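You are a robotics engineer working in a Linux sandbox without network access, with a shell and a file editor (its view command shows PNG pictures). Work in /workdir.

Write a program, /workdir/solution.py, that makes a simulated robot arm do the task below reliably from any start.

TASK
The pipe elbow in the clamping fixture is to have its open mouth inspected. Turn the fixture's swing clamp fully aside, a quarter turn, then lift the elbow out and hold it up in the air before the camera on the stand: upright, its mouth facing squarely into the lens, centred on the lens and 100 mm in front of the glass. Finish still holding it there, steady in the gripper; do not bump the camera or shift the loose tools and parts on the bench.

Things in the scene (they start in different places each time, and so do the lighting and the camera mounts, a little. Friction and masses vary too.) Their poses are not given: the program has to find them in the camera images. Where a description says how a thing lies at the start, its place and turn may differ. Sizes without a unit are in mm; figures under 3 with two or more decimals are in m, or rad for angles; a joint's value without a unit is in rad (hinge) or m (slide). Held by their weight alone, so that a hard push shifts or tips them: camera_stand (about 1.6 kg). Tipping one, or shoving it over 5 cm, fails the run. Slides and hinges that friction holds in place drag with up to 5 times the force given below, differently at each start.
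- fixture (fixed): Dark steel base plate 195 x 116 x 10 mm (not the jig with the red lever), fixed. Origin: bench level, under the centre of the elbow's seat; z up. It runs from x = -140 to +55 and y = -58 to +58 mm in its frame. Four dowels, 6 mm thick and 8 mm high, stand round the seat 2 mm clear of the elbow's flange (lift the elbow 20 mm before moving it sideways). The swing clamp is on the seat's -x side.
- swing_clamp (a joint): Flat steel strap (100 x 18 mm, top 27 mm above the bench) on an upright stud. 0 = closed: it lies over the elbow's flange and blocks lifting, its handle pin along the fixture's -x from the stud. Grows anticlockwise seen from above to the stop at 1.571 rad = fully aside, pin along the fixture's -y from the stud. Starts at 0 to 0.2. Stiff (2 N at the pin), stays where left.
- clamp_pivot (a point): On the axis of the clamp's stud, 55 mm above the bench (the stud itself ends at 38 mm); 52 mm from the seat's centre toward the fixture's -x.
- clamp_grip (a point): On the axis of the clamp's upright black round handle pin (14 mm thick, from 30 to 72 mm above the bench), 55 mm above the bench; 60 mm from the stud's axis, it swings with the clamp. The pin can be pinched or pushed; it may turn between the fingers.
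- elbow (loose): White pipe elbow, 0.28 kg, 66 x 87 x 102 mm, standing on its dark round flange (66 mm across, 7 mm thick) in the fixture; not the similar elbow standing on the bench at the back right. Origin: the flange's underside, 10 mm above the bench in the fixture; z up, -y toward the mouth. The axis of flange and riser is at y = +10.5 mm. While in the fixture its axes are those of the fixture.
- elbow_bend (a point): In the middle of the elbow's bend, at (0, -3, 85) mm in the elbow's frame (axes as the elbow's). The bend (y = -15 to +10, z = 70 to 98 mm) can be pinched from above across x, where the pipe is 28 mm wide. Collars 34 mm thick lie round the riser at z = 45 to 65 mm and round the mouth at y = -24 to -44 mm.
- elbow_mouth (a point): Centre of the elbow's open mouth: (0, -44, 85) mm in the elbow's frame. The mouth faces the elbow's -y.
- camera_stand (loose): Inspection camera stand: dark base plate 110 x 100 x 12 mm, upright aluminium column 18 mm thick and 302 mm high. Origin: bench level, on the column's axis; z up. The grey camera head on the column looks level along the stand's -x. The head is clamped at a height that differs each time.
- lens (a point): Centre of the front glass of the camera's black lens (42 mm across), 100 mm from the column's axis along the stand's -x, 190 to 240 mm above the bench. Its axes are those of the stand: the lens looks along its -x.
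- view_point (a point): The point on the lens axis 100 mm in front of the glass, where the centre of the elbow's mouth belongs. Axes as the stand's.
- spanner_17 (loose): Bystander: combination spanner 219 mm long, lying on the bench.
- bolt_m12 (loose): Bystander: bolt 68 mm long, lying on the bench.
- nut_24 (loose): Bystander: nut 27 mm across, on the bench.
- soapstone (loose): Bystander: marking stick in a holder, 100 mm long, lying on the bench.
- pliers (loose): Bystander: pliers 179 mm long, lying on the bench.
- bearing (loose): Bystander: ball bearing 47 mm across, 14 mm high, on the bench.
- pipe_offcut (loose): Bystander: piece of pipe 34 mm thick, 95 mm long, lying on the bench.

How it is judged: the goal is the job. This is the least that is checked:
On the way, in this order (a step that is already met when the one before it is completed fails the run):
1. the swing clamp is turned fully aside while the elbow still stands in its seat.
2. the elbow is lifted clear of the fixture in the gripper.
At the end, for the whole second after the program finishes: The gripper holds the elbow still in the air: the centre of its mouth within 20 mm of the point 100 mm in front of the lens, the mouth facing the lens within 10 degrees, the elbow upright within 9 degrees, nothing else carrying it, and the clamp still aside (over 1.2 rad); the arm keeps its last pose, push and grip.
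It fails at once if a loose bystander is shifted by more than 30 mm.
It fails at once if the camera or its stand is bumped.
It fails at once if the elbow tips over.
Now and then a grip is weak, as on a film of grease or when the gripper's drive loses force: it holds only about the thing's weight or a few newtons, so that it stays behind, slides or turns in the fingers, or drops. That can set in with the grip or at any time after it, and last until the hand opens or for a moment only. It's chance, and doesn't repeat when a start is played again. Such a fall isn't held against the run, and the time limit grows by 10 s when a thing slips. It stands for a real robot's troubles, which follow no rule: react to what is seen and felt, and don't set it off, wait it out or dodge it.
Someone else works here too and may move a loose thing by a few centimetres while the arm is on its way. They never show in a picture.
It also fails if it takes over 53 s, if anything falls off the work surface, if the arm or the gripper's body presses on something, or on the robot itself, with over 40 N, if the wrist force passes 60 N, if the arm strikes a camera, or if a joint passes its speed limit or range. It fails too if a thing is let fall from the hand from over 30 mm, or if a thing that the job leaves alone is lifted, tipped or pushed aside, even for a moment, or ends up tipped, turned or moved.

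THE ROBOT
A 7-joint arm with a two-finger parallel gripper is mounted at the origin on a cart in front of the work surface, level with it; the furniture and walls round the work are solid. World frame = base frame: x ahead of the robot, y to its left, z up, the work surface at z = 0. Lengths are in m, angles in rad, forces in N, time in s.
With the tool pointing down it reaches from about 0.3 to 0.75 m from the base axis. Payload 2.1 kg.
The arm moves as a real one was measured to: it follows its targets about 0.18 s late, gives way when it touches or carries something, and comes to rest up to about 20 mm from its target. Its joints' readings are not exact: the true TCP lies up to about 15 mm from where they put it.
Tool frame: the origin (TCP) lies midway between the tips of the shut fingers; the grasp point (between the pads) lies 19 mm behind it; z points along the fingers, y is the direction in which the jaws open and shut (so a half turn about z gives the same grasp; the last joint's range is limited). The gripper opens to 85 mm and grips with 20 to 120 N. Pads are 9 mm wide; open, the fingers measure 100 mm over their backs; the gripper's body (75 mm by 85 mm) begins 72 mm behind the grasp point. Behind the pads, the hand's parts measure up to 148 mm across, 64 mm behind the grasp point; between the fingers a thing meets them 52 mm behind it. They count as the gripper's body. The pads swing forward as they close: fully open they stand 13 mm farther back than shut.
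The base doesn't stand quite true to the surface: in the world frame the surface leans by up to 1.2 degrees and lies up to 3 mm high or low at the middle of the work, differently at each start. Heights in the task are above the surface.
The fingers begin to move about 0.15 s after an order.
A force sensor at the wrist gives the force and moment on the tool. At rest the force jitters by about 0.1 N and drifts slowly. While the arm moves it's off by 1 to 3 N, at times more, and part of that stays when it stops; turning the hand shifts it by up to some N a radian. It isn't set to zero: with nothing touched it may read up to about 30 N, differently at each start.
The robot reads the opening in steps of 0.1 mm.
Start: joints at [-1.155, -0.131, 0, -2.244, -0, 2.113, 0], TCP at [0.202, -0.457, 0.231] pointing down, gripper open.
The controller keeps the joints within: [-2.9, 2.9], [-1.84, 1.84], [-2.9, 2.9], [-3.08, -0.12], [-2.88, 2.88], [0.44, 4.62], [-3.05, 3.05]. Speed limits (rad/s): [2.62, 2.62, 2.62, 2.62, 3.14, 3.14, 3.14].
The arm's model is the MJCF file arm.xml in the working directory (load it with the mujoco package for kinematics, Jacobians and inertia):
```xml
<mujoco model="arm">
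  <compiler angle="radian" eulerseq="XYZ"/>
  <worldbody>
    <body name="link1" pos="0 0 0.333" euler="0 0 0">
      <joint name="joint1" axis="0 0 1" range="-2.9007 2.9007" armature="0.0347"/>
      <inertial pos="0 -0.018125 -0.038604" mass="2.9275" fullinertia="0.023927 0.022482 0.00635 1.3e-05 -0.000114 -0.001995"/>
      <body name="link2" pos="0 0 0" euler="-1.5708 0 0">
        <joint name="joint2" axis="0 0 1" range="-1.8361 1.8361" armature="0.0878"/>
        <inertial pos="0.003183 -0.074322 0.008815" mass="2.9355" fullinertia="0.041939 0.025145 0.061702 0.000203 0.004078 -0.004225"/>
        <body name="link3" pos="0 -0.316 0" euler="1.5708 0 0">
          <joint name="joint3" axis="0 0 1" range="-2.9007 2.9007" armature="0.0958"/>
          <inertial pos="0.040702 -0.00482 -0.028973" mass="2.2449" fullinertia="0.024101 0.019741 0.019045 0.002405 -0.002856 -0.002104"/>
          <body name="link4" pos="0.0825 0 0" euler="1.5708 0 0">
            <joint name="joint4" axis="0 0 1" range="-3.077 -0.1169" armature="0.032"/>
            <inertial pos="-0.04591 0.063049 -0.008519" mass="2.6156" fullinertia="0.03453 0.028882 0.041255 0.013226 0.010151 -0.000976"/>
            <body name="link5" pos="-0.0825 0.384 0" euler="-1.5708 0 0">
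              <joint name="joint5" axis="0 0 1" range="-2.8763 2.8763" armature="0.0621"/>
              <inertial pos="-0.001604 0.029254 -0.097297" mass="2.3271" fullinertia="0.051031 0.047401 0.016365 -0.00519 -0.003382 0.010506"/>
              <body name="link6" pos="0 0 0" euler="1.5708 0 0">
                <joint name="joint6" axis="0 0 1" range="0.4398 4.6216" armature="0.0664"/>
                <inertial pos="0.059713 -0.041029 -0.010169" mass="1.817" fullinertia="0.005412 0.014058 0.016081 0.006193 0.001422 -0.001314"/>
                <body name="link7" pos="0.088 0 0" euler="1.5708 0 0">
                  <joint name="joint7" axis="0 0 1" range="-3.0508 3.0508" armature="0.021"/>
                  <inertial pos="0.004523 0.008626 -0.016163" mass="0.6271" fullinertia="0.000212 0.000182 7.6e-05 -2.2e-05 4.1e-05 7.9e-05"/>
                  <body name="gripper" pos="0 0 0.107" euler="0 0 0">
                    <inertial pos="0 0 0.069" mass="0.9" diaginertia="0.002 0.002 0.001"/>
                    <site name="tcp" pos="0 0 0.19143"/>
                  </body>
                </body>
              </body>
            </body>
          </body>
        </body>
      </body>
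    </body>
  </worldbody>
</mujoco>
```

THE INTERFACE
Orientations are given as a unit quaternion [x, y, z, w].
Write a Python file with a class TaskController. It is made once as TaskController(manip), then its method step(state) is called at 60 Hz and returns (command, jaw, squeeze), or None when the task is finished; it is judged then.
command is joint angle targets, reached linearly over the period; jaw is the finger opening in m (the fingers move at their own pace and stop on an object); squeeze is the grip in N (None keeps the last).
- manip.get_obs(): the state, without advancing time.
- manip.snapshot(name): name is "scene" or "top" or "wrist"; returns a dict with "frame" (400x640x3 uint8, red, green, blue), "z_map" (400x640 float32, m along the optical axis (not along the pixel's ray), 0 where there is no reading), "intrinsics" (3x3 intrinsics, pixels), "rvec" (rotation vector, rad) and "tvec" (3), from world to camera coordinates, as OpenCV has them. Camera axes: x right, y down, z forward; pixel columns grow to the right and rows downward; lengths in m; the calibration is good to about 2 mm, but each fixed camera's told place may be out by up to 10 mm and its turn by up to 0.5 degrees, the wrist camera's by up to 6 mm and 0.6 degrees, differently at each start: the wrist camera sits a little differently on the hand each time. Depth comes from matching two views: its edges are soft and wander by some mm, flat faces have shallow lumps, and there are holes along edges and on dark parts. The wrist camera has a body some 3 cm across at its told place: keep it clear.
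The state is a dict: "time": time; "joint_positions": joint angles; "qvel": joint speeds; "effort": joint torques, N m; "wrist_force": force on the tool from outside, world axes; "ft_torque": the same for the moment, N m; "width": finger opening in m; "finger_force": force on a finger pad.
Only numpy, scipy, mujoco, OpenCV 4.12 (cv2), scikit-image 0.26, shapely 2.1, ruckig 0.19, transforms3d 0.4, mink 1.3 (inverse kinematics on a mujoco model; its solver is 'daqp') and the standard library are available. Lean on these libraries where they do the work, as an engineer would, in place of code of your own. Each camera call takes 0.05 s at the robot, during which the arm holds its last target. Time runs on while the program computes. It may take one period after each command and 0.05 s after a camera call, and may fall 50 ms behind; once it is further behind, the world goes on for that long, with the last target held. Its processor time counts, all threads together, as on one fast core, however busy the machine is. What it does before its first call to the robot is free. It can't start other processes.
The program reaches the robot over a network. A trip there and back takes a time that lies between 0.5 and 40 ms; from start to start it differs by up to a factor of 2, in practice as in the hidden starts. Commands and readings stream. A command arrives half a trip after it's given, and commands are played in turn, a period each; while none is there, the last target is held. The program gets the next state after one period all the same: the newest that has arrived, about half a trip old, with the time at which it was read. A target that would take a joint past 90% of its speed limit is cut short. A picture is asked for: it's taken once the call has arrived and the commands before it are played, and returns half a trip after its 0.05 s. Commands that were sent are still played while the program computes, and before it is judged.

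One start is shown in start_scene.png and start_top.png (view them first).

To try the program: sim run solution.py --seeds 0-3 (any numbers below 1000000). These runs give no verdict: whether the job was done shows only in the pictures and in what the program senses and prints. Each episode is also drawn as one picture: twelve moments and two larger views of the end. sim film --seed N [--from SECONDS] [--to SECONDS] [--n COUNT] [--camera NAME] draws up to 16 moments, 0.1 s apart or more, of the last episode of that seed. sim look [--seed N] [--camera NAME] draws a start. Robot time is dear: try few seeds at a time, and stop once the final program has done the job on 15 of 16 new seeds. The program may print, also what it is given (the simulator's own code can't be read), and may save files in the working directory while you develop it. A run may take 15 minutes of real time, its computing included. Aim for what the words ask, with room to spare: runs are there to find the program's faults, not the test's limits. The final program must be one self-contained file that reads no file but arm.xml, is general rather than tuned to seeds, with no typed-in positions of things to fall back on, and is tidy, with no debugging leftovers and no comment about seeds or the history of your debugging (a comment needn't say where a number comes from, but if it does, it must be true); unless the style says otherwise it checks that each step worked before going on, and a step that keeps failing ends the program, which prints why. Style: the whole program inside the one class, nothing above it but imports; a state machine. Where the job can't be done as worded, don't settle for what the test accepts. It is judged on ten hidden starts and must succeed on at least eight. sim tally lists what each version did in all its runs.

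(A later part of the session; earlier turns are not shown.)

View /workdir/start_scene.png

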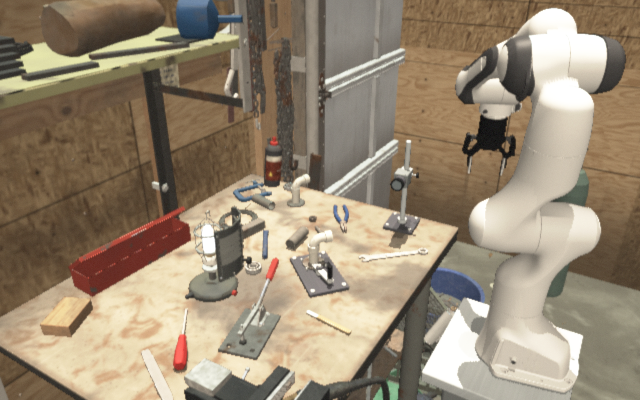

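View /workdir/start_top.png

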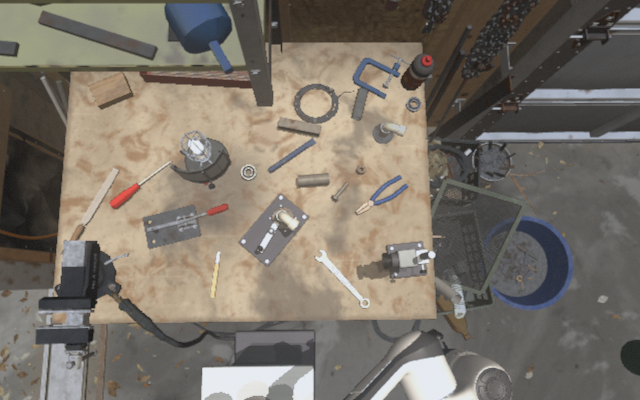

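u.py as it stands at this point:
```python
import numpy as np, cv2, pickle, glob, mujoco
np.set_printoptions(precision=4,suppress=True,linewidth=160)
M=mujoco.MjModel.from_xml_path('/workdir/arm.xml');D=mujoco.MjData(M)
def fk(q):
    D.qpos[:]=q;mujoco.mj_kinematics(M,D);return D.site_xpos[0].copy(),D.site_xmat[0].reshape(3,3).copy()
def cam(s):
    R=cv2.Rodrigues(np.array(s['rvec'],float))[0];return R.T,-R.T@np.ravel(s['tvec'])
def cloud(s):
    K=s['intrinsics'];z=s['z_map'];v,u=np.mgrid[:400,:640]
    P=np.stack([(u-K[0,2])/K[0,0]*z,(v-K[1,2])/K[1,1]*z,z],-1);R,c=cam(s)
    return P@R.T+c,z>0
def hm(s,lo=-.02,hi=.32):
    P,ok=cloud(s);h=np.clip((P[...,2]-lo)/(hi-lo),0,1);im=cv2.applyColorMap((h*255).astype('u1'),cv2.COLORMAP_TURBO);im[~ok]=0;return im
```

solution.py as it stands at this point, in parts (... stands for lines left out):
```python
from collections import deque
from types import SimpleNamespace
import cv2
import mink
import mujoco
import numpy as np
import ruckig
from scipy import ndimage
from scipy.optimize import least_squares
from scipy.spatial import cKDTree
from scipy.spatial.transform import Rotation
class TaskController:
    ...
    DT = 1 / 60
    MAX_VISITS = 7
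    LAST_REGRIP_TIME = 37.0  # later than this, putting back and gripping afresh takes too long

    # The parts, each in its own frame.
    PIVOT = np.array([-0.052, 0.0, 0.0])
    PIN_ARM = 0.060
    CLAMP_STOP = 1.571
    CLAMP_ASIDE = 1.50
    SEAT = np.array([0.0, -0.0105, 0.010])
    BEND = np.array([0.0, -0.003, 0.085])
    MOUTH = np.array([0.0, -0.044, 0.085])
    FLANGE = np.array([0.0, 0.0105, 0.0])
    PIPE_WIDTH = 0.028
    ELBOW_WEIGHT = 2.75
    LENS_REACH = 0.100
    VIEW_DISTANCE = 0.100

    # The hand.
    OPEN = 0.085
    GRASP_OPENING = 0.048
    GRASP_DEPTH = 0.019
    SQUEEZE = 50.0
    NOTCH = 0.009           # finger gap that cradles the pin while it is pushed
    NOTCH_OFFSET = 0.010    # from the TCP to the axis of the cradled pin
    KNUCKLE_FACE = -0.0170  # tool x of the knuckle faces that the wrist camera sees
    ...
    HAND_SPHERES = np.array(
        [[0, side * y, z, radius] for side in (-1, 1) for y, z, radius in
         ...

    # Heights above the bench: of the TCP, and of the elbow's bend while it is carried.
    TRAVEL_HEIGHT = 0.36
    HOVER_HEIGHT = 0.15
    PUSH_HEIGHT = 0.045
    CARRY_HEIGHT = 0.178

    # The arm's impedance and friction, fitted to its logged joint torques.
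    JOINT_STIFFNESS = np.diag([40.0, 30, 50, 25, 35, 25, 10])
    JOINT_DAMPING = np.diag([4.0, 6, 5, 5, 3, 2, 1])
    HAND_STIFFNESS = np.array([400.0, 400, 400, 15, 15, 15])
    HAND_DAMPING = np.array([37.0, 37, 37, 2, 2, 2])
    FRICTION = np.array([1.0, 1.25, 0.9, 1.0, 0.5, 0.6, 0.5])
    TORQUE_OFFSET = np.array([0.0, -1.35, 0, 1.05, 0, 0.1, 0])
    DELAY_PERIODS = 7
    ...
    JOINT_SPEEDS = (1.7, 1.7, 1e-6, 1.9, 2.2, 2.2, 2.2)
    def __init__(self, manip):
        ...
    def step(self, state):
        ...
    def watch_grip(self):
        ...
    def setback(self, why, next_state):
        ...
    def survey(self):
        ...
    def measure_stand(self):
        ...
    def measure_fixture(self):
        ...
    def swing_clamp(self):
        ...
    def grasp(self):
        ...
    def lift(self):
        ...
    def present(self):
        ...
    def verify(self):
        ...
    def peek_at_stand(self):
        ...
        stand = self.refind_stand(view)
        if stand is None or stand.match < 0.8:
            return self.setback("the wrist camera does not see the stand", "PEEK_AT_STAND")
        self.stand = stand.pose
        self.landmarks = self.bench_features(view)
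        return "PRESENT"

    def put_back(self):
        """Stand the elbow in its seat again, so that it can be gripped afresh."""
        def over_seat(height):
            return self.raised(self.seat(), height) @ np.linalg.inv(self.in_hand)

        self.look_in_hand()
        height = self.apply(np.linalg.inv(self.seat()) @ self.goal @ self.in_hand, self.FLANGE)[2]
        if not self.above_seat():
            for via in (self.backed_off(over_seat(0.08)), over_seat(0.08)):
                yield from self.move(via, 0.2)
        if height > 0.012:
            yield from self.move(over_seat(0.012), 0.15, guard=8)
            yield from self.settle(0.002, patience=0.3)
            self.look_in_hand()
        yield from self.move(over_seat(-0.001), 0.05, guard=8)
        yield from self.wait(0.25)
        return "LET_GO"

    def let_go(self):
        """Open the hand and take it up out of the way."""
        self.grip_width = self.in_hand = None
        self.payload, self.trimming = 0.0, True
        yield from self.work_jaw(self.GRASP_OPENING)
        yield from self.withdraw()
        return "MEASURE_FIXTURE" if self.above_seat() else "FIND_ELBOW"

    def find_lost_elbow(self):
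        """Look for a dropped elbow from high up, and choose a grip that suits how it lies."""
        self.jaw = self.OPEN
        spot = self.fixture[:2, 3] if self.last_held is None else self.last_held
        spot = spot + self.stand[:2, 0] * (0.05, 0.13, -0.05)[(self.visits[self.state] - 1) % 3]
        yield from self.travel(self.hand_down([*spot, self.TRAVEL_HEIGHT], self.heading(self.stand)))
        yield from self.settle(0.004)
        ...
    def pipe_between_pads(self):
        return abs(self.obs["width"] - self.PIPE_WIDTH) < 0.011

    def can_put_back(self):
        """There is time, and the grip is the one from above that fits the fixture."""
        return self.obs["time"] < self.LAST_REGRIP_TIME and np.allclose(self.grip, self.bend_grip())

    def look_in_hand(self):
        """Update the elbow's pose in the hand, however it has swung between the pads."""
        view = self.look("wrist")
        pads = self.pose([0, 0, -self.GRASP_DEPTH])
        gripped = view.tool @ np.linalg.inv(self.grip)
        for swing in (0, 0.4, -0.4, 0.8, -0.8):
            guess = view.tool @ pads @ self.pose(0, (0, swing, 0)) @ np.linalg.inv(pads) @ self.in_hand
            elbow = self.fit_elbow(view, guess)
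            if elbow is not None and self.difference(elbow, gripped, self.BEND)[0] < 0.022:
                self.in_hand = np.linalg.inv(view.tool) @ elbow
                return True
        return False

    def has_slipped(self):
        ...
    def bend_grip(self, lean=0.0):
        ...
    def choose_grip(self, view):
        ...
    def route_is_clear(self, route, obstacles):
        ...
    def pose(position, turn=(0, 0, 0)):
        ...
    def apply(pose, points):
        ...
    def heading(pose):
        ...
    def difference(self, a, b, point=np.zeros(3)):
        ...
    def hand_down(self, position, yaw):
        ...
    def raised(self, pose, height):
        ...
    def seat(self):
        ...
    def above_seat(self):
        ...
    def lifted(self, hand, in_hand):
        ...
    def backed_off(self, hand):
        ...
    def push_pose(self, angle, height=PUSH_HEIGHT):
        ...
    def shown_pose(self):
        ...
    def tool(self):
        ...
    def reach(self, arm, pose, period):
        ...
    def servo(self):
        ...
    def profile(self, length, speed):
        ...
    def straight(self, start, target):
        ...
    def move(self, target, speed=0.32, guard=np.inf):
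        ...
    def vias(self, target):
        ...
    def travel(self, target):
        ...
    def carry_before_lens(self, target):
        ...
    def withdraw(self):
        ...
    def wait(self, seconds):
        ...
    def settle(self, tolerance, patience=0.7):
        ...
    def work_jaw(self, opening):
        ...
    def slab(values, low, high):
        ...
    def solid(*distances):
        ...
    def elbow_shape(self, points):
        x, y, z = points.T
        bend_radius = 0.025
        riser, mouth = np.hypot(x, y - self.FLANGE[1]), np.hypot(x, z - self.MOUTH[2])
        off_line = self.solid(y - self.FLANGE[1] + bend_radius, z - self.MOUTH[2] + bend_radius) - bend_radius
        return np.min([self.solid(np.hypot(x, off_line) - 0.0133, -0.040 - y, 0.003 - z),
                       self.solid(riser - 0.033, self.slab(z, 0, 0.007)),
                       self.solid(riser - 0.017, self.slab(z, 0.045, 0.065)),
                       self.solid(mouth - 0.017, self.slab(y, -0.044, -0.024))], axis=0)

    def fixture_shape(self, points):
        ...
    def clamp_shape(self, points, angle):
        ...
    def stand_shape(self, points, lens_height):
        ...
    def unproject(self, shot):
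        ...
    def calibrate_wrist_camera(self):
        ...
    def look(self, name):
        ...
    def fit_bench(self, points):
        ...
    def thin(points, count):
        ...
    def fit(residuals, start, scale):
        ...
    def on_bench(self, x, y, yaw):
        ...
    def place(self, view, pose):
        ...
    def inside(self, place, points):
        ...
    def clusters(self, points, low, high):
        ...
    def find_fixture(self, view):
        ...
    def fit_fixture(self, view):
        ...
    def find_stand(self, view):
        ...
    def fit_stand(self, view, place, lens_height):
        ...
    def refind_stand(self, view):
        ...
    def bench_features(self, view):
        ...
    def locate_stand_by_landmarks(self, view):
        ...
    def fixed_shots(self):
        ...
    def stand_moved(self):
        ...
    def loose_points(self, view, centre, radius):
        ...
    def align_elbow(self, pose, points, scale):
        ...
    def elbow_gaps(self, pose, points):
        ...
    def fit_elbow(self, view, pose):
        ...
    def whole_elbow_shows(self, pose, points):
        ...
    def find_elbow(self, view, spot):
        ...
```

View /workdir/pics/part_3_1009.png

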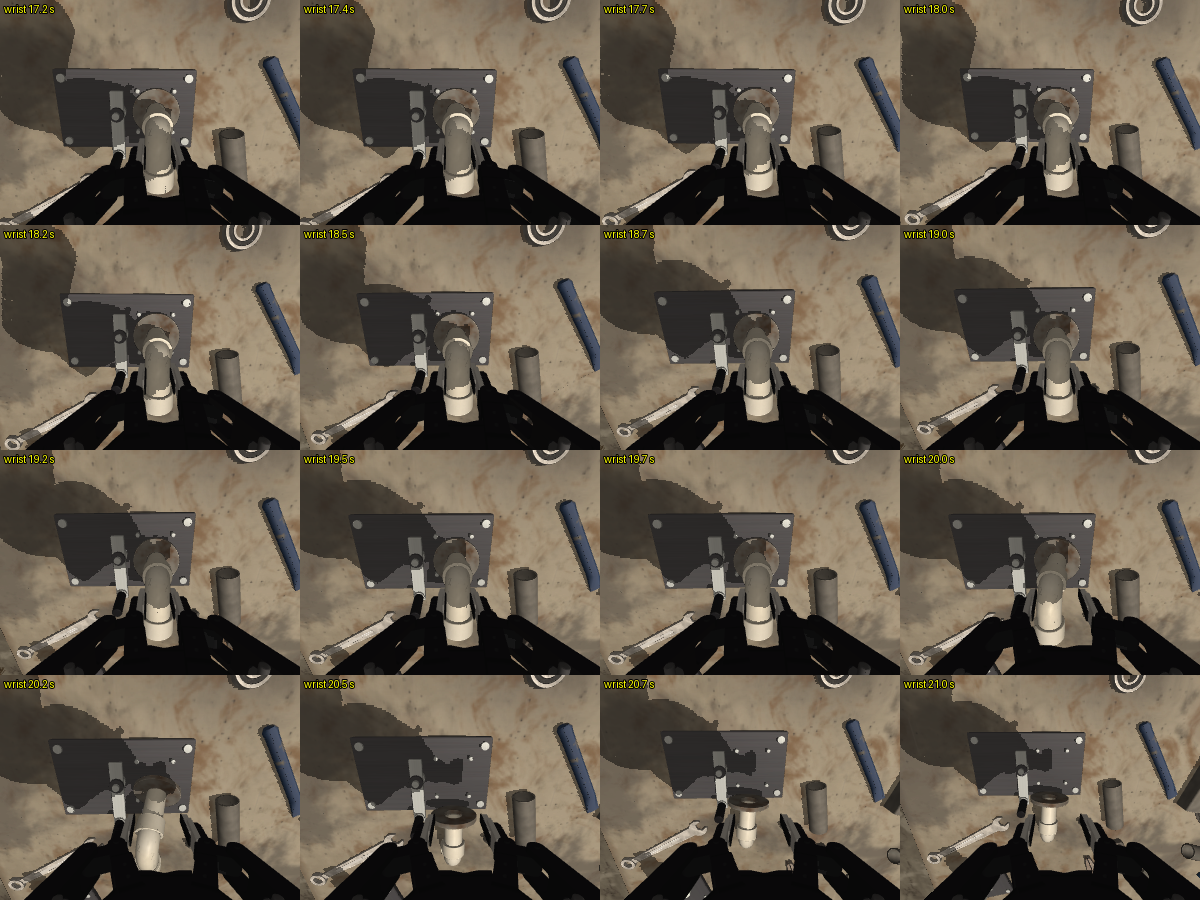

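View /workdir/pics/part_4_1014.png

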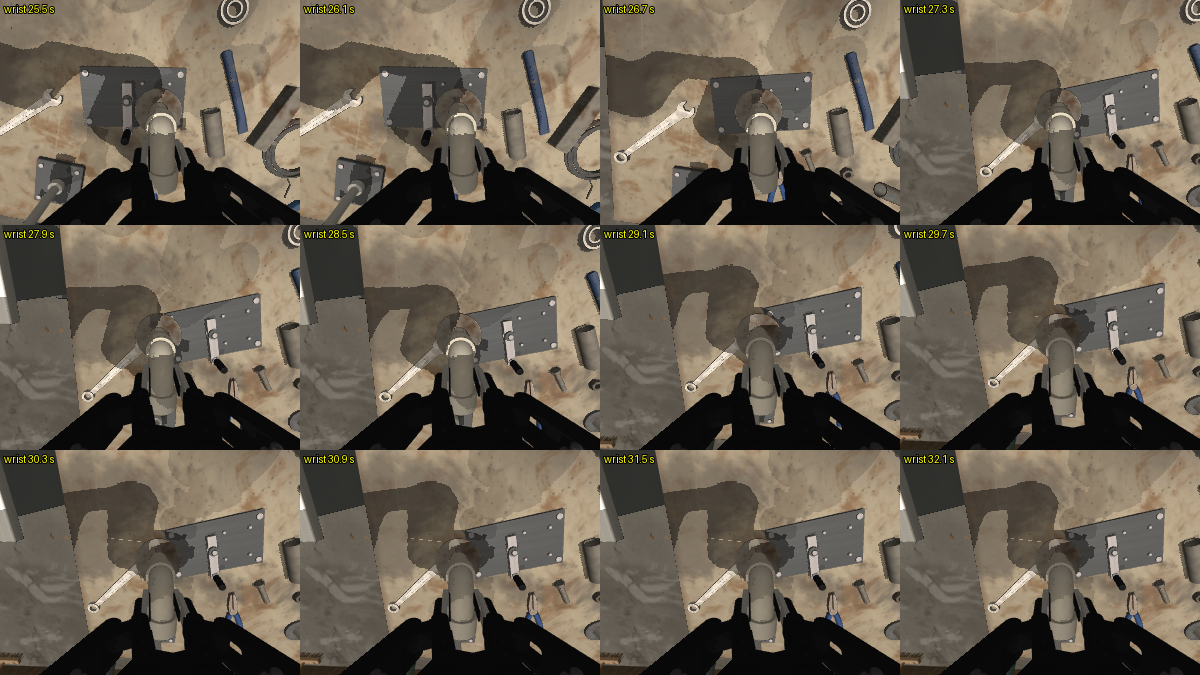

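```bash
cd /workdir; python - <<'E'
from u import *
o=[]
for f in glob.glob('data/run_*'):
    try:d=pickle.load(open(f,'rb'))
    except Exception: continue
    L=d['log'];k=[i for i,x in enumerate(L) if x[1]=='LIFT']
    if not k: continue
    k=k[0];a=[x[0] for x in L[:k] if x[1]=='GRASP' and x[0]['finger_force']==0][-12:];b=[x[0] for x in L[k+40:k+58] if abs(x[0]['qvel']).max()<.04]
    if not b: continue
    p,R=fk(a[0]['joint_positions']);m=lambda S,n:R.T@np.mean([s[n] for s in S],0)
    o.append(np.r_[m(b,'wrist_force')-m(a,'wrist_force'),m(b,'ft_torque')-m(a,'ft_torque')])
o=np.array(o);print(len(o),np.median(o,0),o.mean(0),o.std(0))
E
```

```text
29 [ 0.0035  0.0732  2.7944 -0.     -0.006  -0.001 ] [-0.0186  0.0598  2.9821 -0.0008 -0.0051 -0.0007] [0.118  0.1054 0.4467 0.0071 0.0054 0.0024]
```

```bash
cd /workdir; cp solution.py v2.py; python - <<'E'
s=open('solution.py').read()
def rep(a,b):
    global s
    assert a in s,a
    s=s.replace(a,b)
def between(a,b,new):
    global s
    i=s.index(a);j=s.index(b,i) if b else len(s);s=s[:i]+new+s[j:]
rep("    BEND = np.array([0.0, -0.003, 0.085])\n","    BEND = np.array([0.0, -0.006, 0.085])  # above the centre of mass, going by the wrist's torque\n")
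rep("    PIPE_WIDTH = 0.028\n","    FLANGE_RADIUS = 0.033\n    PIPE_WIDTH = 0.028\n")
rep("riser - 0.033","riser - self.FLANGE_RADIUS")
between("    def put_back","    def let_go",'''    def put_back(self):
        """Stand the elbow in its seat again, so that it can be gripped afresh. In a weak grip
        it hangs as it likes, so the flange is steered between the dowels by sight."""
        self.look_in_hand()
        offset, _ = self.seating()
        if np.hypot(*offset[:2]) > 0.003 or offset[2] > 0.008:
            hand = self.seat() @ np.linalg.inv(self.in_hand)
            vias = [] if self.above_seat() else [self.backed_off(self.raised(hand, 0.08)), self.raised(hand, 0.08)]
            for via in vias:
                yield from self.move(via, 0.2)
            yield from self.move(self.raised(hand, 0.014), 0.15, guard=8)
            for _ in range(3):
                yield from self.settle(0.0015, patience=0.3)
                self.look_in_hand()
                if np.hypot(*self.seating()[0][:2]) < 0.0015:
                    break
                yield from self.shift_to_seat(self.FLANGE, 0.014)
            yield from self.shift_to_seat(self.FLANGE, self.FLANGE_RADIUS * np.sin(self.seating()[1]))
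        yield from self.shift_to_seat(self.BEND, -0.001)
        yield from self.settle(0.002, patience=0.2)
        self.look_in_hand()
        offset, tilt = self.seating()
        if np.linalg.norm(offset) < 0.005 and tilt < np.radians(4):
            return "LET_GO"
        why = f"the elbow is {np.linalg.norm(offset) * 1000:.0f} mm and {np.degrees(tilt):.0f} deg from seated"
        return self.setback(why, "PUT_BACK" if self.can_put_back() else "LIFT")

''')
rep('''    def look_in_hand(''','''    def seating(self):
        """The held elbow's flange relative to its place in the seat, and the elbow's tilt."""
        held = np.linalg.inv(self.seat()) @ self.tool() @ self.in_hand
        return self.apply(held, self.FLANGE) - self.FLANGE, np.arccos(min(held[2, 2], 1.0))

    def shift_to_seat(self, point, height):
        """Without turning the hand, bring a point of the elbow to a height above its seated place."""
        shift = self.apply(self.raised(self.seat(), height), point) - self.apply(self.goal @ self.in_hand, point)
        yield from self.move(self.pose(shift) @ self.goal, 0.05, guard=8)

    def look_in_hand(''')
open('solution.py','w').write(s)
E
cat > weak.txt <<'E'

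_Dbg = TaskController
class TaskController(_Dbg):
    _on = None; _j = None; _k = 0
    def seating(s):
        r = _Dbg.seating(s); print('      seating', (r[0]*1e3).round(1), np.degrees(r[1]).round(1)); return r
    def bend_grip(s, lean=0.0):
        g = _Dbg.bend_grip(s, lean)
        return s.pose([0, .008, 0]) @ g if s._on is not False else g
    def step(s, st):
        real = st['finger_force']
        if s._on is None and s.state == 'LIFT' and s.goal[2,3] > s.fixture[2,3] + 0.09: s._on = True; s._j = st['width']
        if s._on and s.state == 'LET_GO': s._on = False
        if s._on: st = dict(st, width=s.grip_width, finger_force=50.)
        r = _Dbg.step(s, st)
        if s._on and r is not None:
            s._k += 1
            if s._k % 14 == 1 and real > 6.0: s._j += max(.00012, (real - 9) / 22000); print('      force', round(real,1))
            r = (r[0], s._j, r[2])
        return r
E
cat solution.py wrap.txt weak.txt > dbg_weak.py; sim run dbg_weak.py --seeds 1009,1014 > o.txt; grep -vE "fixture \(" o.txt
```

```text
seed 1009: ran (23.53 s, 0.46 s of it while the program computed)
  peaks (forces smoothed over 0.04 s; joint_speed as a share of its limit): {'wrist_N': 18.08, 'joint_speed': 0.33}
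  printed:
    tag 6.32_28001
    0.0 SURVEY 
    0.0 MEASURE_STAND 
    2.9 MEASURE_FIXTURE [422.5, -423.2, 2.6, 0.4, -0.9, -73.1]
    6.2 SWING_CLAMP 
    13.1 MEASURE_FIXTURE 
    14.2 GRASP 
       16.9 held [-0.0, 1.0, -1.5, -0.0, 0.2, 0.2] w 23.9 ff 51.3
    16.9 LIFT 
          force 50.9
          force 12.8
       17.7 held [0.4, 1.0, -1.3, 0.1, -0.1, 0.3] w 23.9 ff 50.0
          force 9.5
          force 7.5
       18.7 held [0.1, 1.5, -1.2, 0.4, 0.3, 0.1] w 23.9 ff 50.0
    18.7 PRESENT 
    21.5 VERIFY 
       21.6 held [0.6, 1.5, -1.2, 0.4, -0.2, 0.1] w 23.9 ff 50.0
       22.0 held [0.7, 1.5, -1.1, 0.3, -0.1, 0.2] w 23.9 ff 50.0
    Done: the mouth is 0.4 mm and 0.5 deg from its place, by the wrist camera.
    22.0 DONE 
    least gap to stand (0.072, 0, 'MEASURE_STAND', 2.3667)
seed 1014: ran (23.62 s, 0.57 s of it while the program computed)
  peaks (forces smoothed over 0.04 s; joint_speed as a share of its limit): {'wrist_N': 18.5, 'joint_speed': 0.36}
  printed:
    tag -4.81_28001
    0.0 SURVEY 
    0.0 MEASURE_STAND 
    3.2 MEASURE_FIXTURE [466.0, -400.2, 9.2, 0.2, -1.6, -89.1]
    6.1 SWING_CLAMP 
    13.0 MEASURE_FIXTURE 
    14.1 GRASP 
       17.1 held [-0.0, 0.7, -1.0, 0.1, 0.3, -0.3] w 23.7 ff 50.9
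    17.1 LIFT 
          force 50.5
          force 16.2
       17.9 held [0.1, 0.9, -0.8, 0.3, 0.0, -0.1] w 23.7 ff 50.0
          force 9.8
          force 8.0
          force 6.2
       19.0 held [-0.2, 1.7, -0.7, 0.8, 0.4, -0.4] w 23.7 ff 50.0
    19.0 PRESENT 
    21.5 VERIFY 
       21.6 held [-0.1, 1.6, -0.6, 0.8, 0.2, -0.1] w 23.7 ff 50.0
       22.1 held [-0.1, 1.5, -0.6, 0.8, 0.3, -0.2] w 23.7 ff 50.0
    Done: the mouth is 0.8 mm and 0.4 deg from its place, by the wrist camera.
    22.1 DONE 
    least gap to stand (0.056, 7, 'MEASURE_FIXTURE', 13.2417)
seed 1009 drawn, picture: /workdir/pics/film_61_1009.png
seed 1014 drawn, picture: /workdir/pics/film_61_1014.png
2 run
```

```bash
cd /workdir; cat weak.txt > weak2.txt; cat >> weak2.txt <<'E'
    _forced = False
    def has_slipped(s):
        r = _Dbg.has_slipped(s)
        if not s._forced and s.state == 'LIFT' and s.goal[2,3] > s.fixture[2,3] + 0.14: s._forced = True; return True
        return r
    def move(s, target, speed=0.32, guard=np.inf):
        if s.state == 'PUT_BACK' and speed == 0.15 and s.visits['PUT_BACK'] == 1:
            target = target @ s.in_hand @ s.pose(s.BEND, (0.14,0,0)) @ s.pose(-s.BEND) @ np.linalg.inv(s.in_hand)
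        return (yield from _Dbg.move(s, target, speed, guard))
E
cat solution.py wrap.txt weak2.txt > dbg_weak.py; sim run dbg_weak.py --seeds 1009,1014 > o.txt; grep -vE "fixture \(|force" o.txt | sed -n '/LIFT/,/Done/p'; grep peaks o.txt
```

```text
    17.0 LIFT 
       17.9 held [0.4, 0.9, -1.4, 0.2, 0.0, -0.5] w 23.9 ff 50.0
       18.9 held [0.3, 1.1, -1.3, 0.4, 0.2, -0.8] w 23.9 ff 50.0
    18.9 s, LIFT: the clamp stands at 0.01 rad; going to PUT_BACK
       18.9 held [0.6, 1.2, -1.2, 0.5, -0.1, -0.0] w 23.9 ff 50.0
          seating [-0.9  2.  81.8] 0.6
    18.9 PUT_BACK 
       20.1 held [0.4, 0.9, -1.3, 0.2, -0.0, -0.2] w 23.9 ff 50.0
          seating [ 0.3 11.6 18.4] 7.7
       20.9 held [0.5, 0.9, -1.3, 0.2, -0.0, -0.1] w 23.9 ff 50.0
          seating [-0.3  0.  13.9] 7.6
          seating [-0.3  0.  13.9] 7.6
       21.9 held [-0.3, -3.5, -1.3, -3.3, 0.4, 0.1] w 23.9 ff 50.0
          seating [-1.   5.8  0.7] 4.3
    21.9 s, PUT_BACK: the elbow is 6 mm and 4 deg from seated; going to PUT_BACK
       21.9 held [-0.1, -3.3, -1.3, -3.2, 0.3, -0.4] w 23.9 ff 50.0
          seating [-0.7  6.   0.7] 4.4
       22.9 held [0.1, -2.3, -1.4, -2.4, 0.2, -0.3] w 23.9 ff 50.0
          seating [ 0.8  1.3 14.8] 1.0
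       23.3 held [-0.4, -2.6, -1.3, -2.6, 0.6, -0.1] w 23.9 ff 50.0
          seating [ 0.1  0.6 14.7] 0.7
          seating [ 0.1  0.6 14.7] 0.7
       24.2 held [-0.2, -2.7, -1.3, -2.6, 0.4, -0.4] w 23.9 ff 50.0
          seating [-0.2  0.3 -0.7] 0.7
    24.2 LET_GO 
    25.6 MEASURE_FIXTURE 
    26.4 GRASP 
       29.3 held [0.3, 1.4, -1.7, 0.2, 0.1, -0.3] w 24.2 ff 51.9
    29.3 LIFT 
       30.1 held [1.1, 1.1, -1.7, -0.1, -0.4, -1.0] w 24.2 ff 51.3
       31.1 held [0.3, 1.4, -1.7, 0.1, 0.1, -0.7] w 24.2 ff 51.3
    31.1 PRESENT 
    33.9 VERIFY 
       34.0 held [0.4, 1.3, -1.7, 0.1, 0.0, -0.8] w 24.2 ff 51.3
       34.5 held [0.6, 1.4, -1.7, 0.1, -0.1, -0.6] w 24.2 ff 51.3
    Done: the mouth is 0.7 mm and 0.3 deg from its place, by the wrist camera.
    17.1 LIFT 
       17.9 held [-0.2, 1.2, -0.8, 0.4, 0.3, -0.2] w 23.7 ff 50.0
       19.1 held [-0.0, 1.8, -0.8, 0.8, 0.3, -0.3] w 23.7 ff 50.0
    19.1 s, LIFT: the clamp stands at 0.11 rad; going to PUT_BACK
       19.1 held [-0.3, 1.6, -0.8, 0.6, 0.3, 0.1] w 23.7 ff 50.0
          seating [-1.9  2.4 81.4] 0.9
    19.1 PUT_BACK 
       20.5 held [-0.4, 1.1, -0.8, 0.3, 0.4, 0.1] w 23.7 ff 50.0
          seating [ 0.9 11.4 18.1] 7.7
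       21.1 held [0.0, 1.1, -0.8, 0.2, 0.1, -0.2] w 23.7 ff 50.0
          seating [ 0.6 -0.7 13.3] 7.7
          seating [ 0.6 -0.7 13.3] 7.7
       22.3 held [-0.3, -2.7, -0.9, -3.0, 0.4, -1.1] w 23.7 ff 50.0
          seating [0.  6.2 1.5] 4.4
    22.3 s, PUT_BACK: the elbow is 6 mm and 4 deg from seated; going to PUT_BACK
       22.3 held [-0.1, -3.1, -0.7, -3.1, 0.3, -0.7] w 23.7 ff 50.0
          seating [0.1 5.7 1.5] 4.3
       23.3 held [-0.6, -2.1, -0.8, -2.2, 0.7, -0.7] w 23.7 ff 50.0
          seating [-0.4  1.8 14.4] 1.0
       23.8 held [-0.4, -1.8, -0.9, -2.0, 0.6, -0.9] w 23.7 ff 50.0
          seating [-0.1  1.3 14. ] 1.1
          seating [-0.1  1.3 14. ] 1.1
       24.7 held [-0.3, -2.3, -0.8, -2.3, 0.4, -0.2] w 23.7 ff 50.0
          seating [ 0.4  0.3 -0.2] 0.8
    24.7 LET_GO 
    26.2 MEASURE_FIXTURE 
    27.2 GRASP 
       30.3 held [0.5, 0.8, -0.8, 0.0, -0.2, 0.2] w 23.9 ff 51.9
    30.3 LIFT 
       31.1 held [0.2, 0.6, -0.9, -0.1, 0.0, -0.4] w 23.9 ff 51.5
       32.2 held [0.3, 0.9, -0.9, 0.0, -0.0, -0.5] w 23.9 ff 51.5
    32.2 PRESENT 
    34.8 VERIFY 
       34.9 held [0.8, 0.8, -0.8, 0.0, -0.4, -0.9] w 23.9 ff 51.5
       35.4 held [0.8, 0.8, -0.8, 0.0, -0.3, -0.4] w 23.9 ff 51.5
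    Done: the mouth is 0.9 mm and 0.4 deg from its place, by the wrist camera.
  peaks (forces smoothed over 0.04 s; joint_speed as a share of its limit): {'wrist_N': 18.15, 'joint_speed': 0.33}
  peaks (forces smoothed over 0.04 s; joint_speed as a share of its limit): {'wrist_N': 18.47, 'joint_speed': 0.36}
```

```bash
cd /workdir; sed -i 's/self.shift_to_seat(self.FLANGE, self.FLANGE_RADIUS \* np.sin(self.seating()\[1\]))/self.shift_to_seat(self.FLANGE, -0.001)/; /^    FLANGE_RADIUS/d; s/riser - self.FLANGE_RADIUS/riser - 0.033/' solution.py; cat solution.py wrap.txt weak2.txt > dbg_weak.py; sim run dbg_weak.py --seeds 1009 > o.txt; grep -vE "fixture \(|force|held" o.txt | sed -n '/LIFT/,/Done/p'; grep peaks o.txt
```

```text
    17.0 LIFT 
    18.9 s, LIFT: the clamp stands at -0.00 rad; going to PUT_BACK
          seating [-1.   2.1 81.7] 0.6
    18.9 PUT_BACK 
          seating [ 0.6 11.4 18.4] 7.7
          seating [-0.9  0.4 13.9] 7.8
          seating [ 1.9 -0.2  2.2] 7.8
    21.8 s, PUT_BACK: the elbow is 3 mm and 8 deg from seated; going to PUT_BACK
          seating [ 1.5 -0.1  2.2] 7.8
          seating [ 0.9  2.4 -1.2] 1.1
    22.6 LET_GO 
    23.9 MEASURE_FIXTURE 
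    25.0 GRASP 
    27.6 LIFT 
    29.4 PRESENT 
    32.2 VERIFY 
    Done: the mouth is 0.6 mm and 0.8 deg from its place, by the wrist camera.
  peaks (forces smoothed over 0.04 s; joint_speed as a share of its limit): {'wrist_N': 18.01, 'joint_speed': 0.33}
```

```bash
cd /workdir; sim run solution.py --seeds 2000-2007 | grep -v drawn
```

```text
seed 2000: ran (24.81 s, 1.26 s of it while the program computed)
  peaks (forces smoothed over 0.04 s; joint_speed as a share of its limit): {'wrist_N': 14.27, 'joint_speed': 0.34}
  printed:
    Done: the mouth is 0.6 mm and 0.4 deg from its place, by the wrist camera.
seed 2001: ran (24.24 s, 1.05 s of it while the program computed)
  peaks (forces smoothed over 0.04 s; joint_speed as a share of its limit): {'wrist_N': 16.53, 'joint_speed': 0.43}
  printed:
    Done: the mouth is 0.5 mm and 0.3 deg from its place, by the wrist camera.
seed 2002: ran (24.47 s, 1.02 s of it while the program computed)
  peaks (forces smoothed over 0.04 s; joint_speed as a share of its limit): {'wrist_N': 18.69, 'joint_speed': 0.35}
  printed:
    Done: the mouth is 1.0 mm and 0.2 deg from its place, by the wrist camera.
seed 2003: ran (25.06 s, 1.07 s of it while the program computed)
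  peaks (forces smoothed over 0.04 s; joint_speed as a share of its limit): {'wrist_N': 17.4, 'joint_speed': 0.37}
  printed:
    Done: the mouth is 1.2 mm and 0.4 deg from its place, by the wrist camera.
seed 2004: ran (31.1 s, 0.97 s of it while the program computed)
  peaks (forces smoothed over 0.04 s; joint_speed as a share of its limit): {'wrist_N': 15.34, 'joint_speed': 0.34}; upsets: ['camera_stand was moved 35 mm at 10.3 s']
  printed:
    15.1 s, MEASURE_FIXTURE: the stand has been moved; going to MEASURE_STAND
    Done: the mouth is 1.1 mm and 0.4 deg from its place, by the wrist camera.
seed 2005: ran (25.13 s, 1.0 s of it while the program computed)
  peaks (forces smoothed over 0.04 s; joint_speed as a share of its limit): {'wrist_N': 15.54, 'joint_speed': 0.36}
  printed:
    Done: the mouth is 0.6 mm and 0.4 deg from its place, by the wrist camera.
seed 2006: ran (24.57 s, 0.87 s of it while the program computed)
  peaks (forces smoothed over 0.04 s; joint_speed as a share of its limit): {'wrist_N': 12.86, 'joint_speed': 0.34}
  printed:
    Done: the mouth is 0.7 mm and 0.8 deg from its place, by the wrist camera.
seed 2007: ran (24.69 s, 1.1 s of it while the program computed)
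  peaks (forces smoothed over 0.04 s; joint_speed as a share of its limit): {'wrist_N': 20.11, 'joint_speed': 0.32}
  printed:
    Done: the mouth is 1.2 mm and 0.6 deg from its place, by the wrist camera.
8 run
```

```bash
cd /workdir; sim run solution.py --seeds 2008-2015 | grep -v drawn; python -c "
import cv2,numpy as np,glob
for k,r in enumerate((range(2000,2008),range(2008,2016))):
    im=[cv2.resize(cv2.imread(sorted(glob.glob(f'pics/film_*_{s}.png'))[-1])[675:],None,fx=.7,fy=.7,interpolation=cv2.INTER_AREA) for s in r]
    cv2.imwrite(f'm{k}.png',np.vstack([np.hstack(im[i:i+2]) for i in range(0,8,2)]))"; sim tally
```

View /workdir/m0.png

View /workdir/m1.png

```text
seed 2008: ran (26.24 s, 1.09 s of it while the program computed)
  peaks (forces smoothed over 0.04 s; joint_speed as a share of its limit): {'wrist_N': 19.59, 'joint_speed': 0.44}
  printed:
    Done: the mouth is 1.0 mm and 0.2 deg from its place, by the wrist camera.
seed 2009: ran (31.55 s, 1.43 s of it while the program computed)
  peaks (forces smoothed over 0.04 s; joint_speed as a share of its limit): {'wrist_N': 15.35, 'joint_speed': 0.4}; upsets: ['camera_stand was moved 31 mm at 9.5 s']
  printed:
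    14.8 s, MEASURE_FIXTURE: the stand has been moved; going to MEASURE_STAND
    Done: the mouth is 0.6 mm and 0.2 deg from its place, by the wrist camera.
seed 2010: ran (24.77 s, 1.24 s of it while the program computed)
  peaks (forces smoothed over 0.04 s; joint_speed as a share of its limit): {'wrist_N': 17.18, 'joint_speed': 0.34}
  printed:
    Done: the mouth is 1.6 mm and 0.6 deg from its place, by the wrist camera.
seed 2011: ran (24.62 s, 0.85 s of it while the program computed)
  peaks (forces smoothed over 0.04 s; joint_speed as a share of its limit): {'wrist_N': 15.49, 'joint_speed': 0.38}
  printed:
    Done: the mouth is 0.6 mm and 0.6 deg from its place, by the wrist camera.
seed 2012: ran (23.95 s, 0.51 s of it while the program computed)
  peaks (forces smoothed over 0.04 s; joint_speed as a share of its limit): {'wrist_N': 17.94, 'joint_speed': 0.4}
  printed:
    Done: the mouth is 0.6 mm and 0.6 deg from its place, by the wrist camera.
seed 2013: ran (30.31 s, 1.12 s of it while the program computed)
  peaks (forces smoothed over 0.04 s; joint_speed as a share of its limit): {'wrist_N': 18.54, 'joint_speed': 0.35}; upsets: ['camera_stand was moved 24 mm at 9.3 s']
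  printed:
    15.0 s, MEASURE_FIXTURE: the stand has been moved; going to MEASURE_STAND
    Done: the mouth is 0.7 mm and 0.4 deg from its place, by the wrist camera.
seed 2014: ran (29.87 s, 0.76 s of it while the program computed)
  peaks (forces smoothed over 0.04 s; joint_speed as a share of its limit): {'wrist_N': 17.45, 'joint_speed': 0.33}; upsets: ['camera_stand was moved 28 mm at 9.5 s']
  printed:
    14.8 s, MEASURE_FIXTURE: the stand has been moved; going to MEASURE_STAND
    Done: the mouth is 0.4 mm and 0.3 deg from its place, by the wrist camera.
seed 2015: ran (30.47 s, 0.86 s of it while the program computed)
  peaks (forces smoothed over 0.04 s; joint_speed as a share of its limit): {'wrist_N': 13.54, 'joint_speed': 0.39}; upsets: ['camera_stand was moved 31 mm at 7.2 s']
  printed:
    15.3 s, MEASURE_FIXTURE: the stand has been moved; going to MEASURE_STAND
    Done: the mouth is 0.6 mm and 0.3 deg from its place, by the wrist camera.
8 run
versions 1-4: 14 runs
version 5, dbg.py: 10 runs, on seeds 4-11,17; peak wrist force 21 N, highest fall 0 mm, largest shift of a thing to be left alone 0 mm
version 6, dbg_drop.py: 6 runs, on seeds 12-17; peak wrist force 17 N, highest fall 83 mm, largest shift of a thing to be left alone 0 mm
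version 7, dbg_drop.py: 4 runs, on seeds 12,14,16,18; peak wrist force 16 N, highest fall 51 mm, largest shift of a thing to be left alone 2 mm
version 8, dbg_drop.py: 2 runs, on seeds 14,18; peak wrist force 16 N, highest fall 38 mm, largest shift of a thing to be left alone 0 mm
version 9, dbg_peek.py: 2 runs, on seeds 22,24; peak wrist force 20 N, highest fall 0 mm, largest shift of a thing to be left alone 0 mm
version 10, dbg_slip.py: 2 runs, on seeds 0,24; peak wrist force 17 N, highest fall 0 mm, largest shift of a thing to be left alone 0 mm
version 11, dbg.py: 3 runs, on seeds 0,7,11; peak wrist force 20 N, highest fall 0 mm, largest shift of a thing to be left alone 0 mm
version 12, solution.py: 16 runs, on seeds 1000-1015; peak wrist force 19 N, highest fall 0 mm, largest shift of a thing to be left alone 0 mm
version 13, dbg_weak.py: 2 runs, on seeds 1009,1014; peak wrist force 18 N, highest fall 0 mm, largest shift of a thing to be left alone 0 mm
version 14, dbg_weak.py: 2 runs, on seeds 1009,1014; peak wrist force 18 N, highest fall 0 mm, largest shift of a thing to be left alone 0 mm
version 15, dbg_weak.py: 1 runs, on seeds 1009; peak wrist force 18 N, highest fall 0 mm, largest shift of a thing to be left alone 0 mm
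version 16, solution.py as it stands: 16 runs, on seeds 2000-2015; peak wrist force 20 N, highest fall 0 mm, largest shift of a thing to be left alone 0 mm
```

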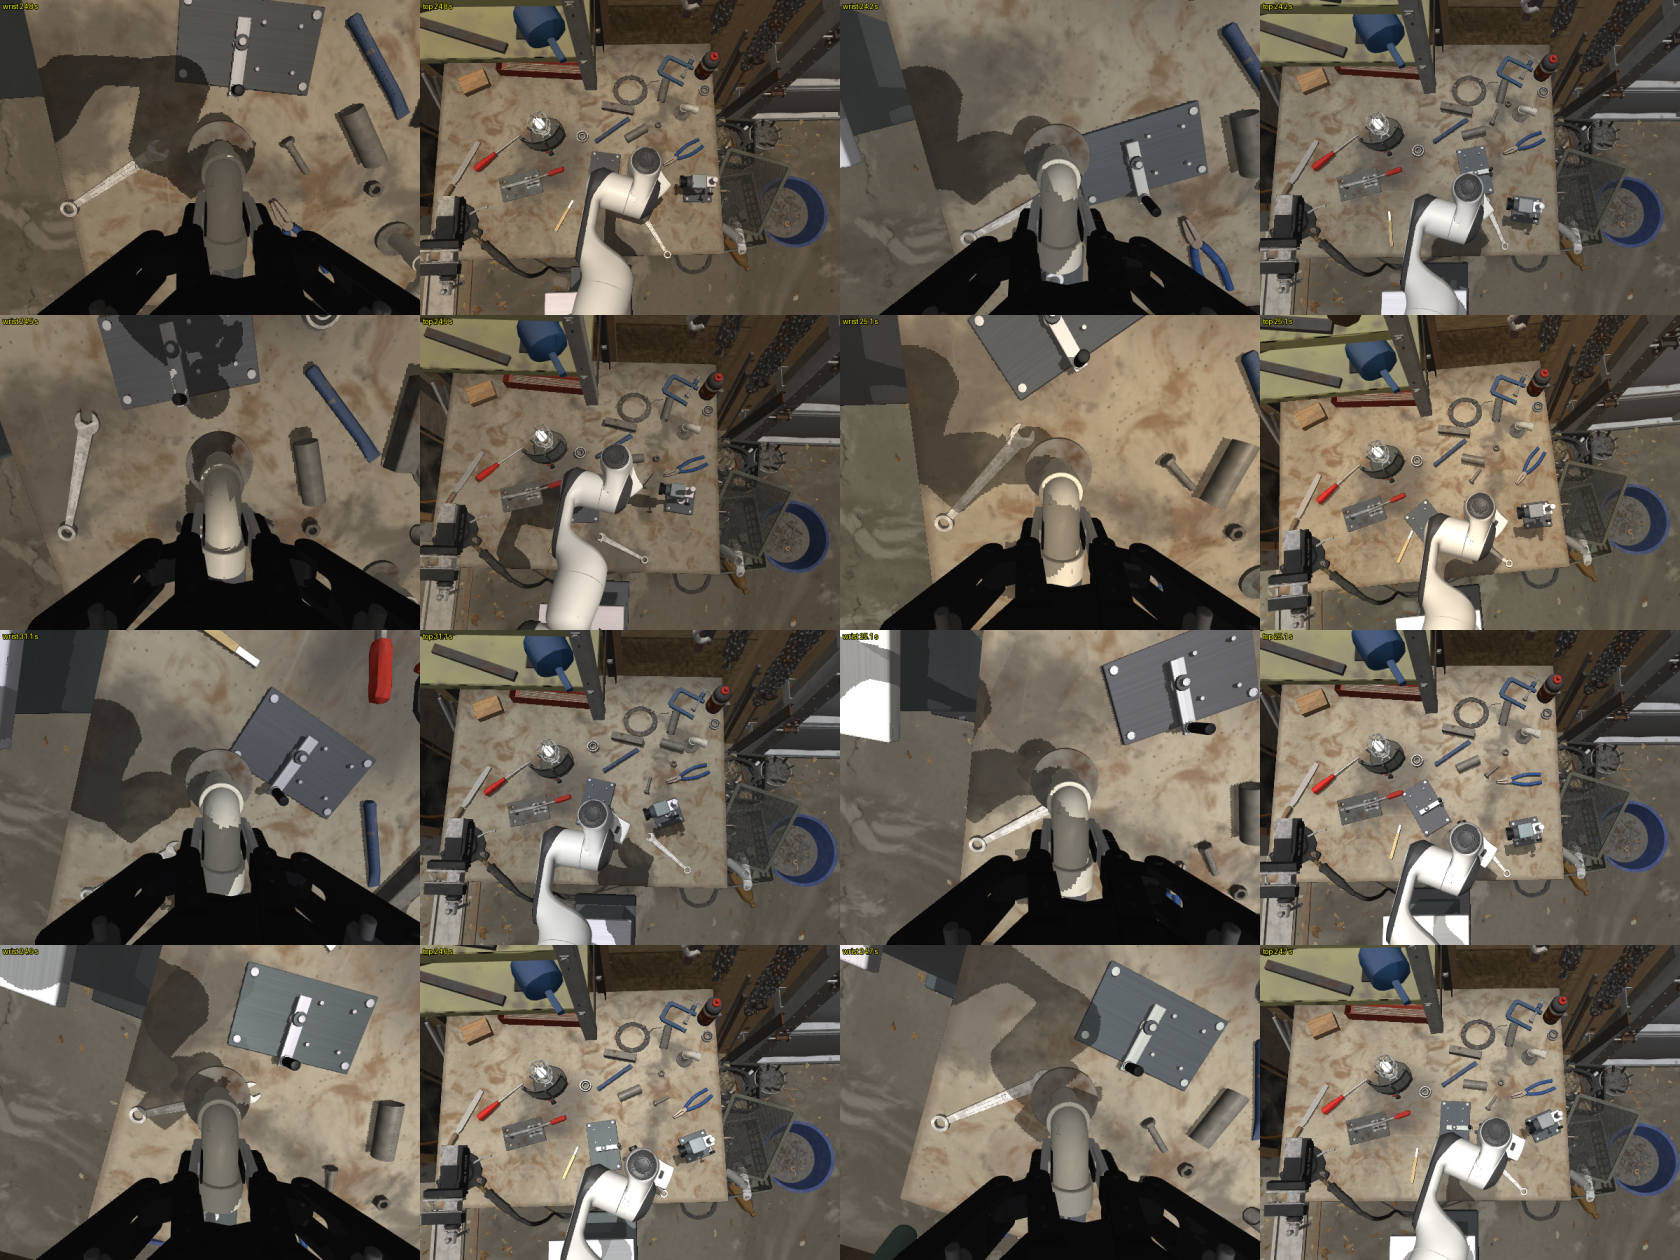

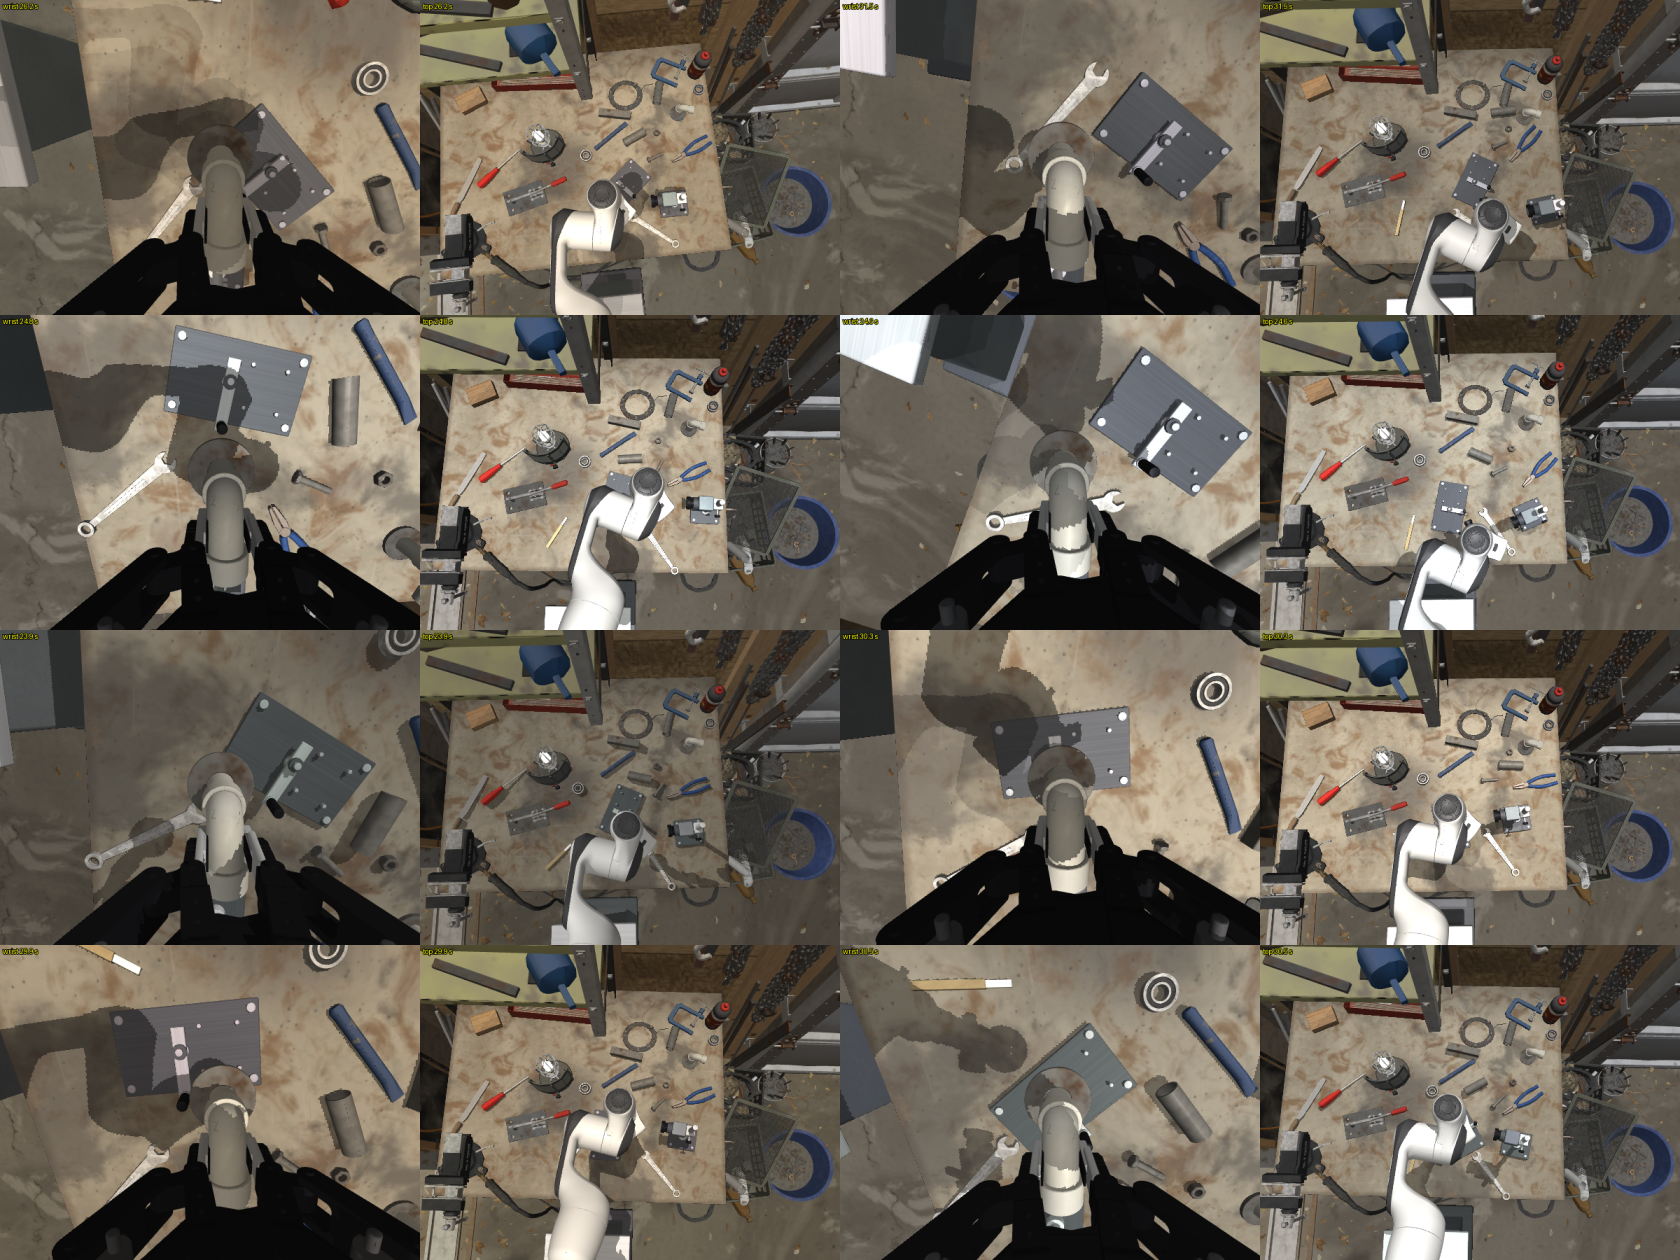

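```bash
cd /workdir; cp solution.py /tmp/tested.py; sed -i "s/# The arm's impedance and friction, fitted to its logged joint torques\./# The model of the arm's impedance and friction that the servo compensates for./" solution.py
python -c "
import ast;print('same code:',ast.dump(ast.parse(open('solution.py').read()))==ast.dump(ast.parse(open('/tmp/tested.py').read())))"; diff /tmp/tested.py solution.py; grep -n "seed\|dbg\|open(" solution.py
sim run solution.py --seeds 2016 | grep -v drawn
mkdir -p dev; for f in *.py *.txt m*.png n*.png data; do [ "$f" != solution.py ] && mv "$f" dev/; done; rm -rf __pycache__; ls
```

```text
same code: True
62c62
<     # The arm's impedance and friction, fitted to its logged joint torques.
---
>     # The model of the arm's impedance and friction that the servo compensates for.
seed 2016: ran (24.99 s, 0.96 s of it while the program computed)
  peaks (forces smoothed over 0.04 s; joint_speed as a share of its limit): {'wrist_N': 17.64, 'joint_speed': 0.32}
  printed:
    Done: the mouth is 0.8 mm and 0.4 deg from its place, by the wrist camera.
1 run
arm.xml
dev
pics
solution.py
start_scene.png
start_top.png
```

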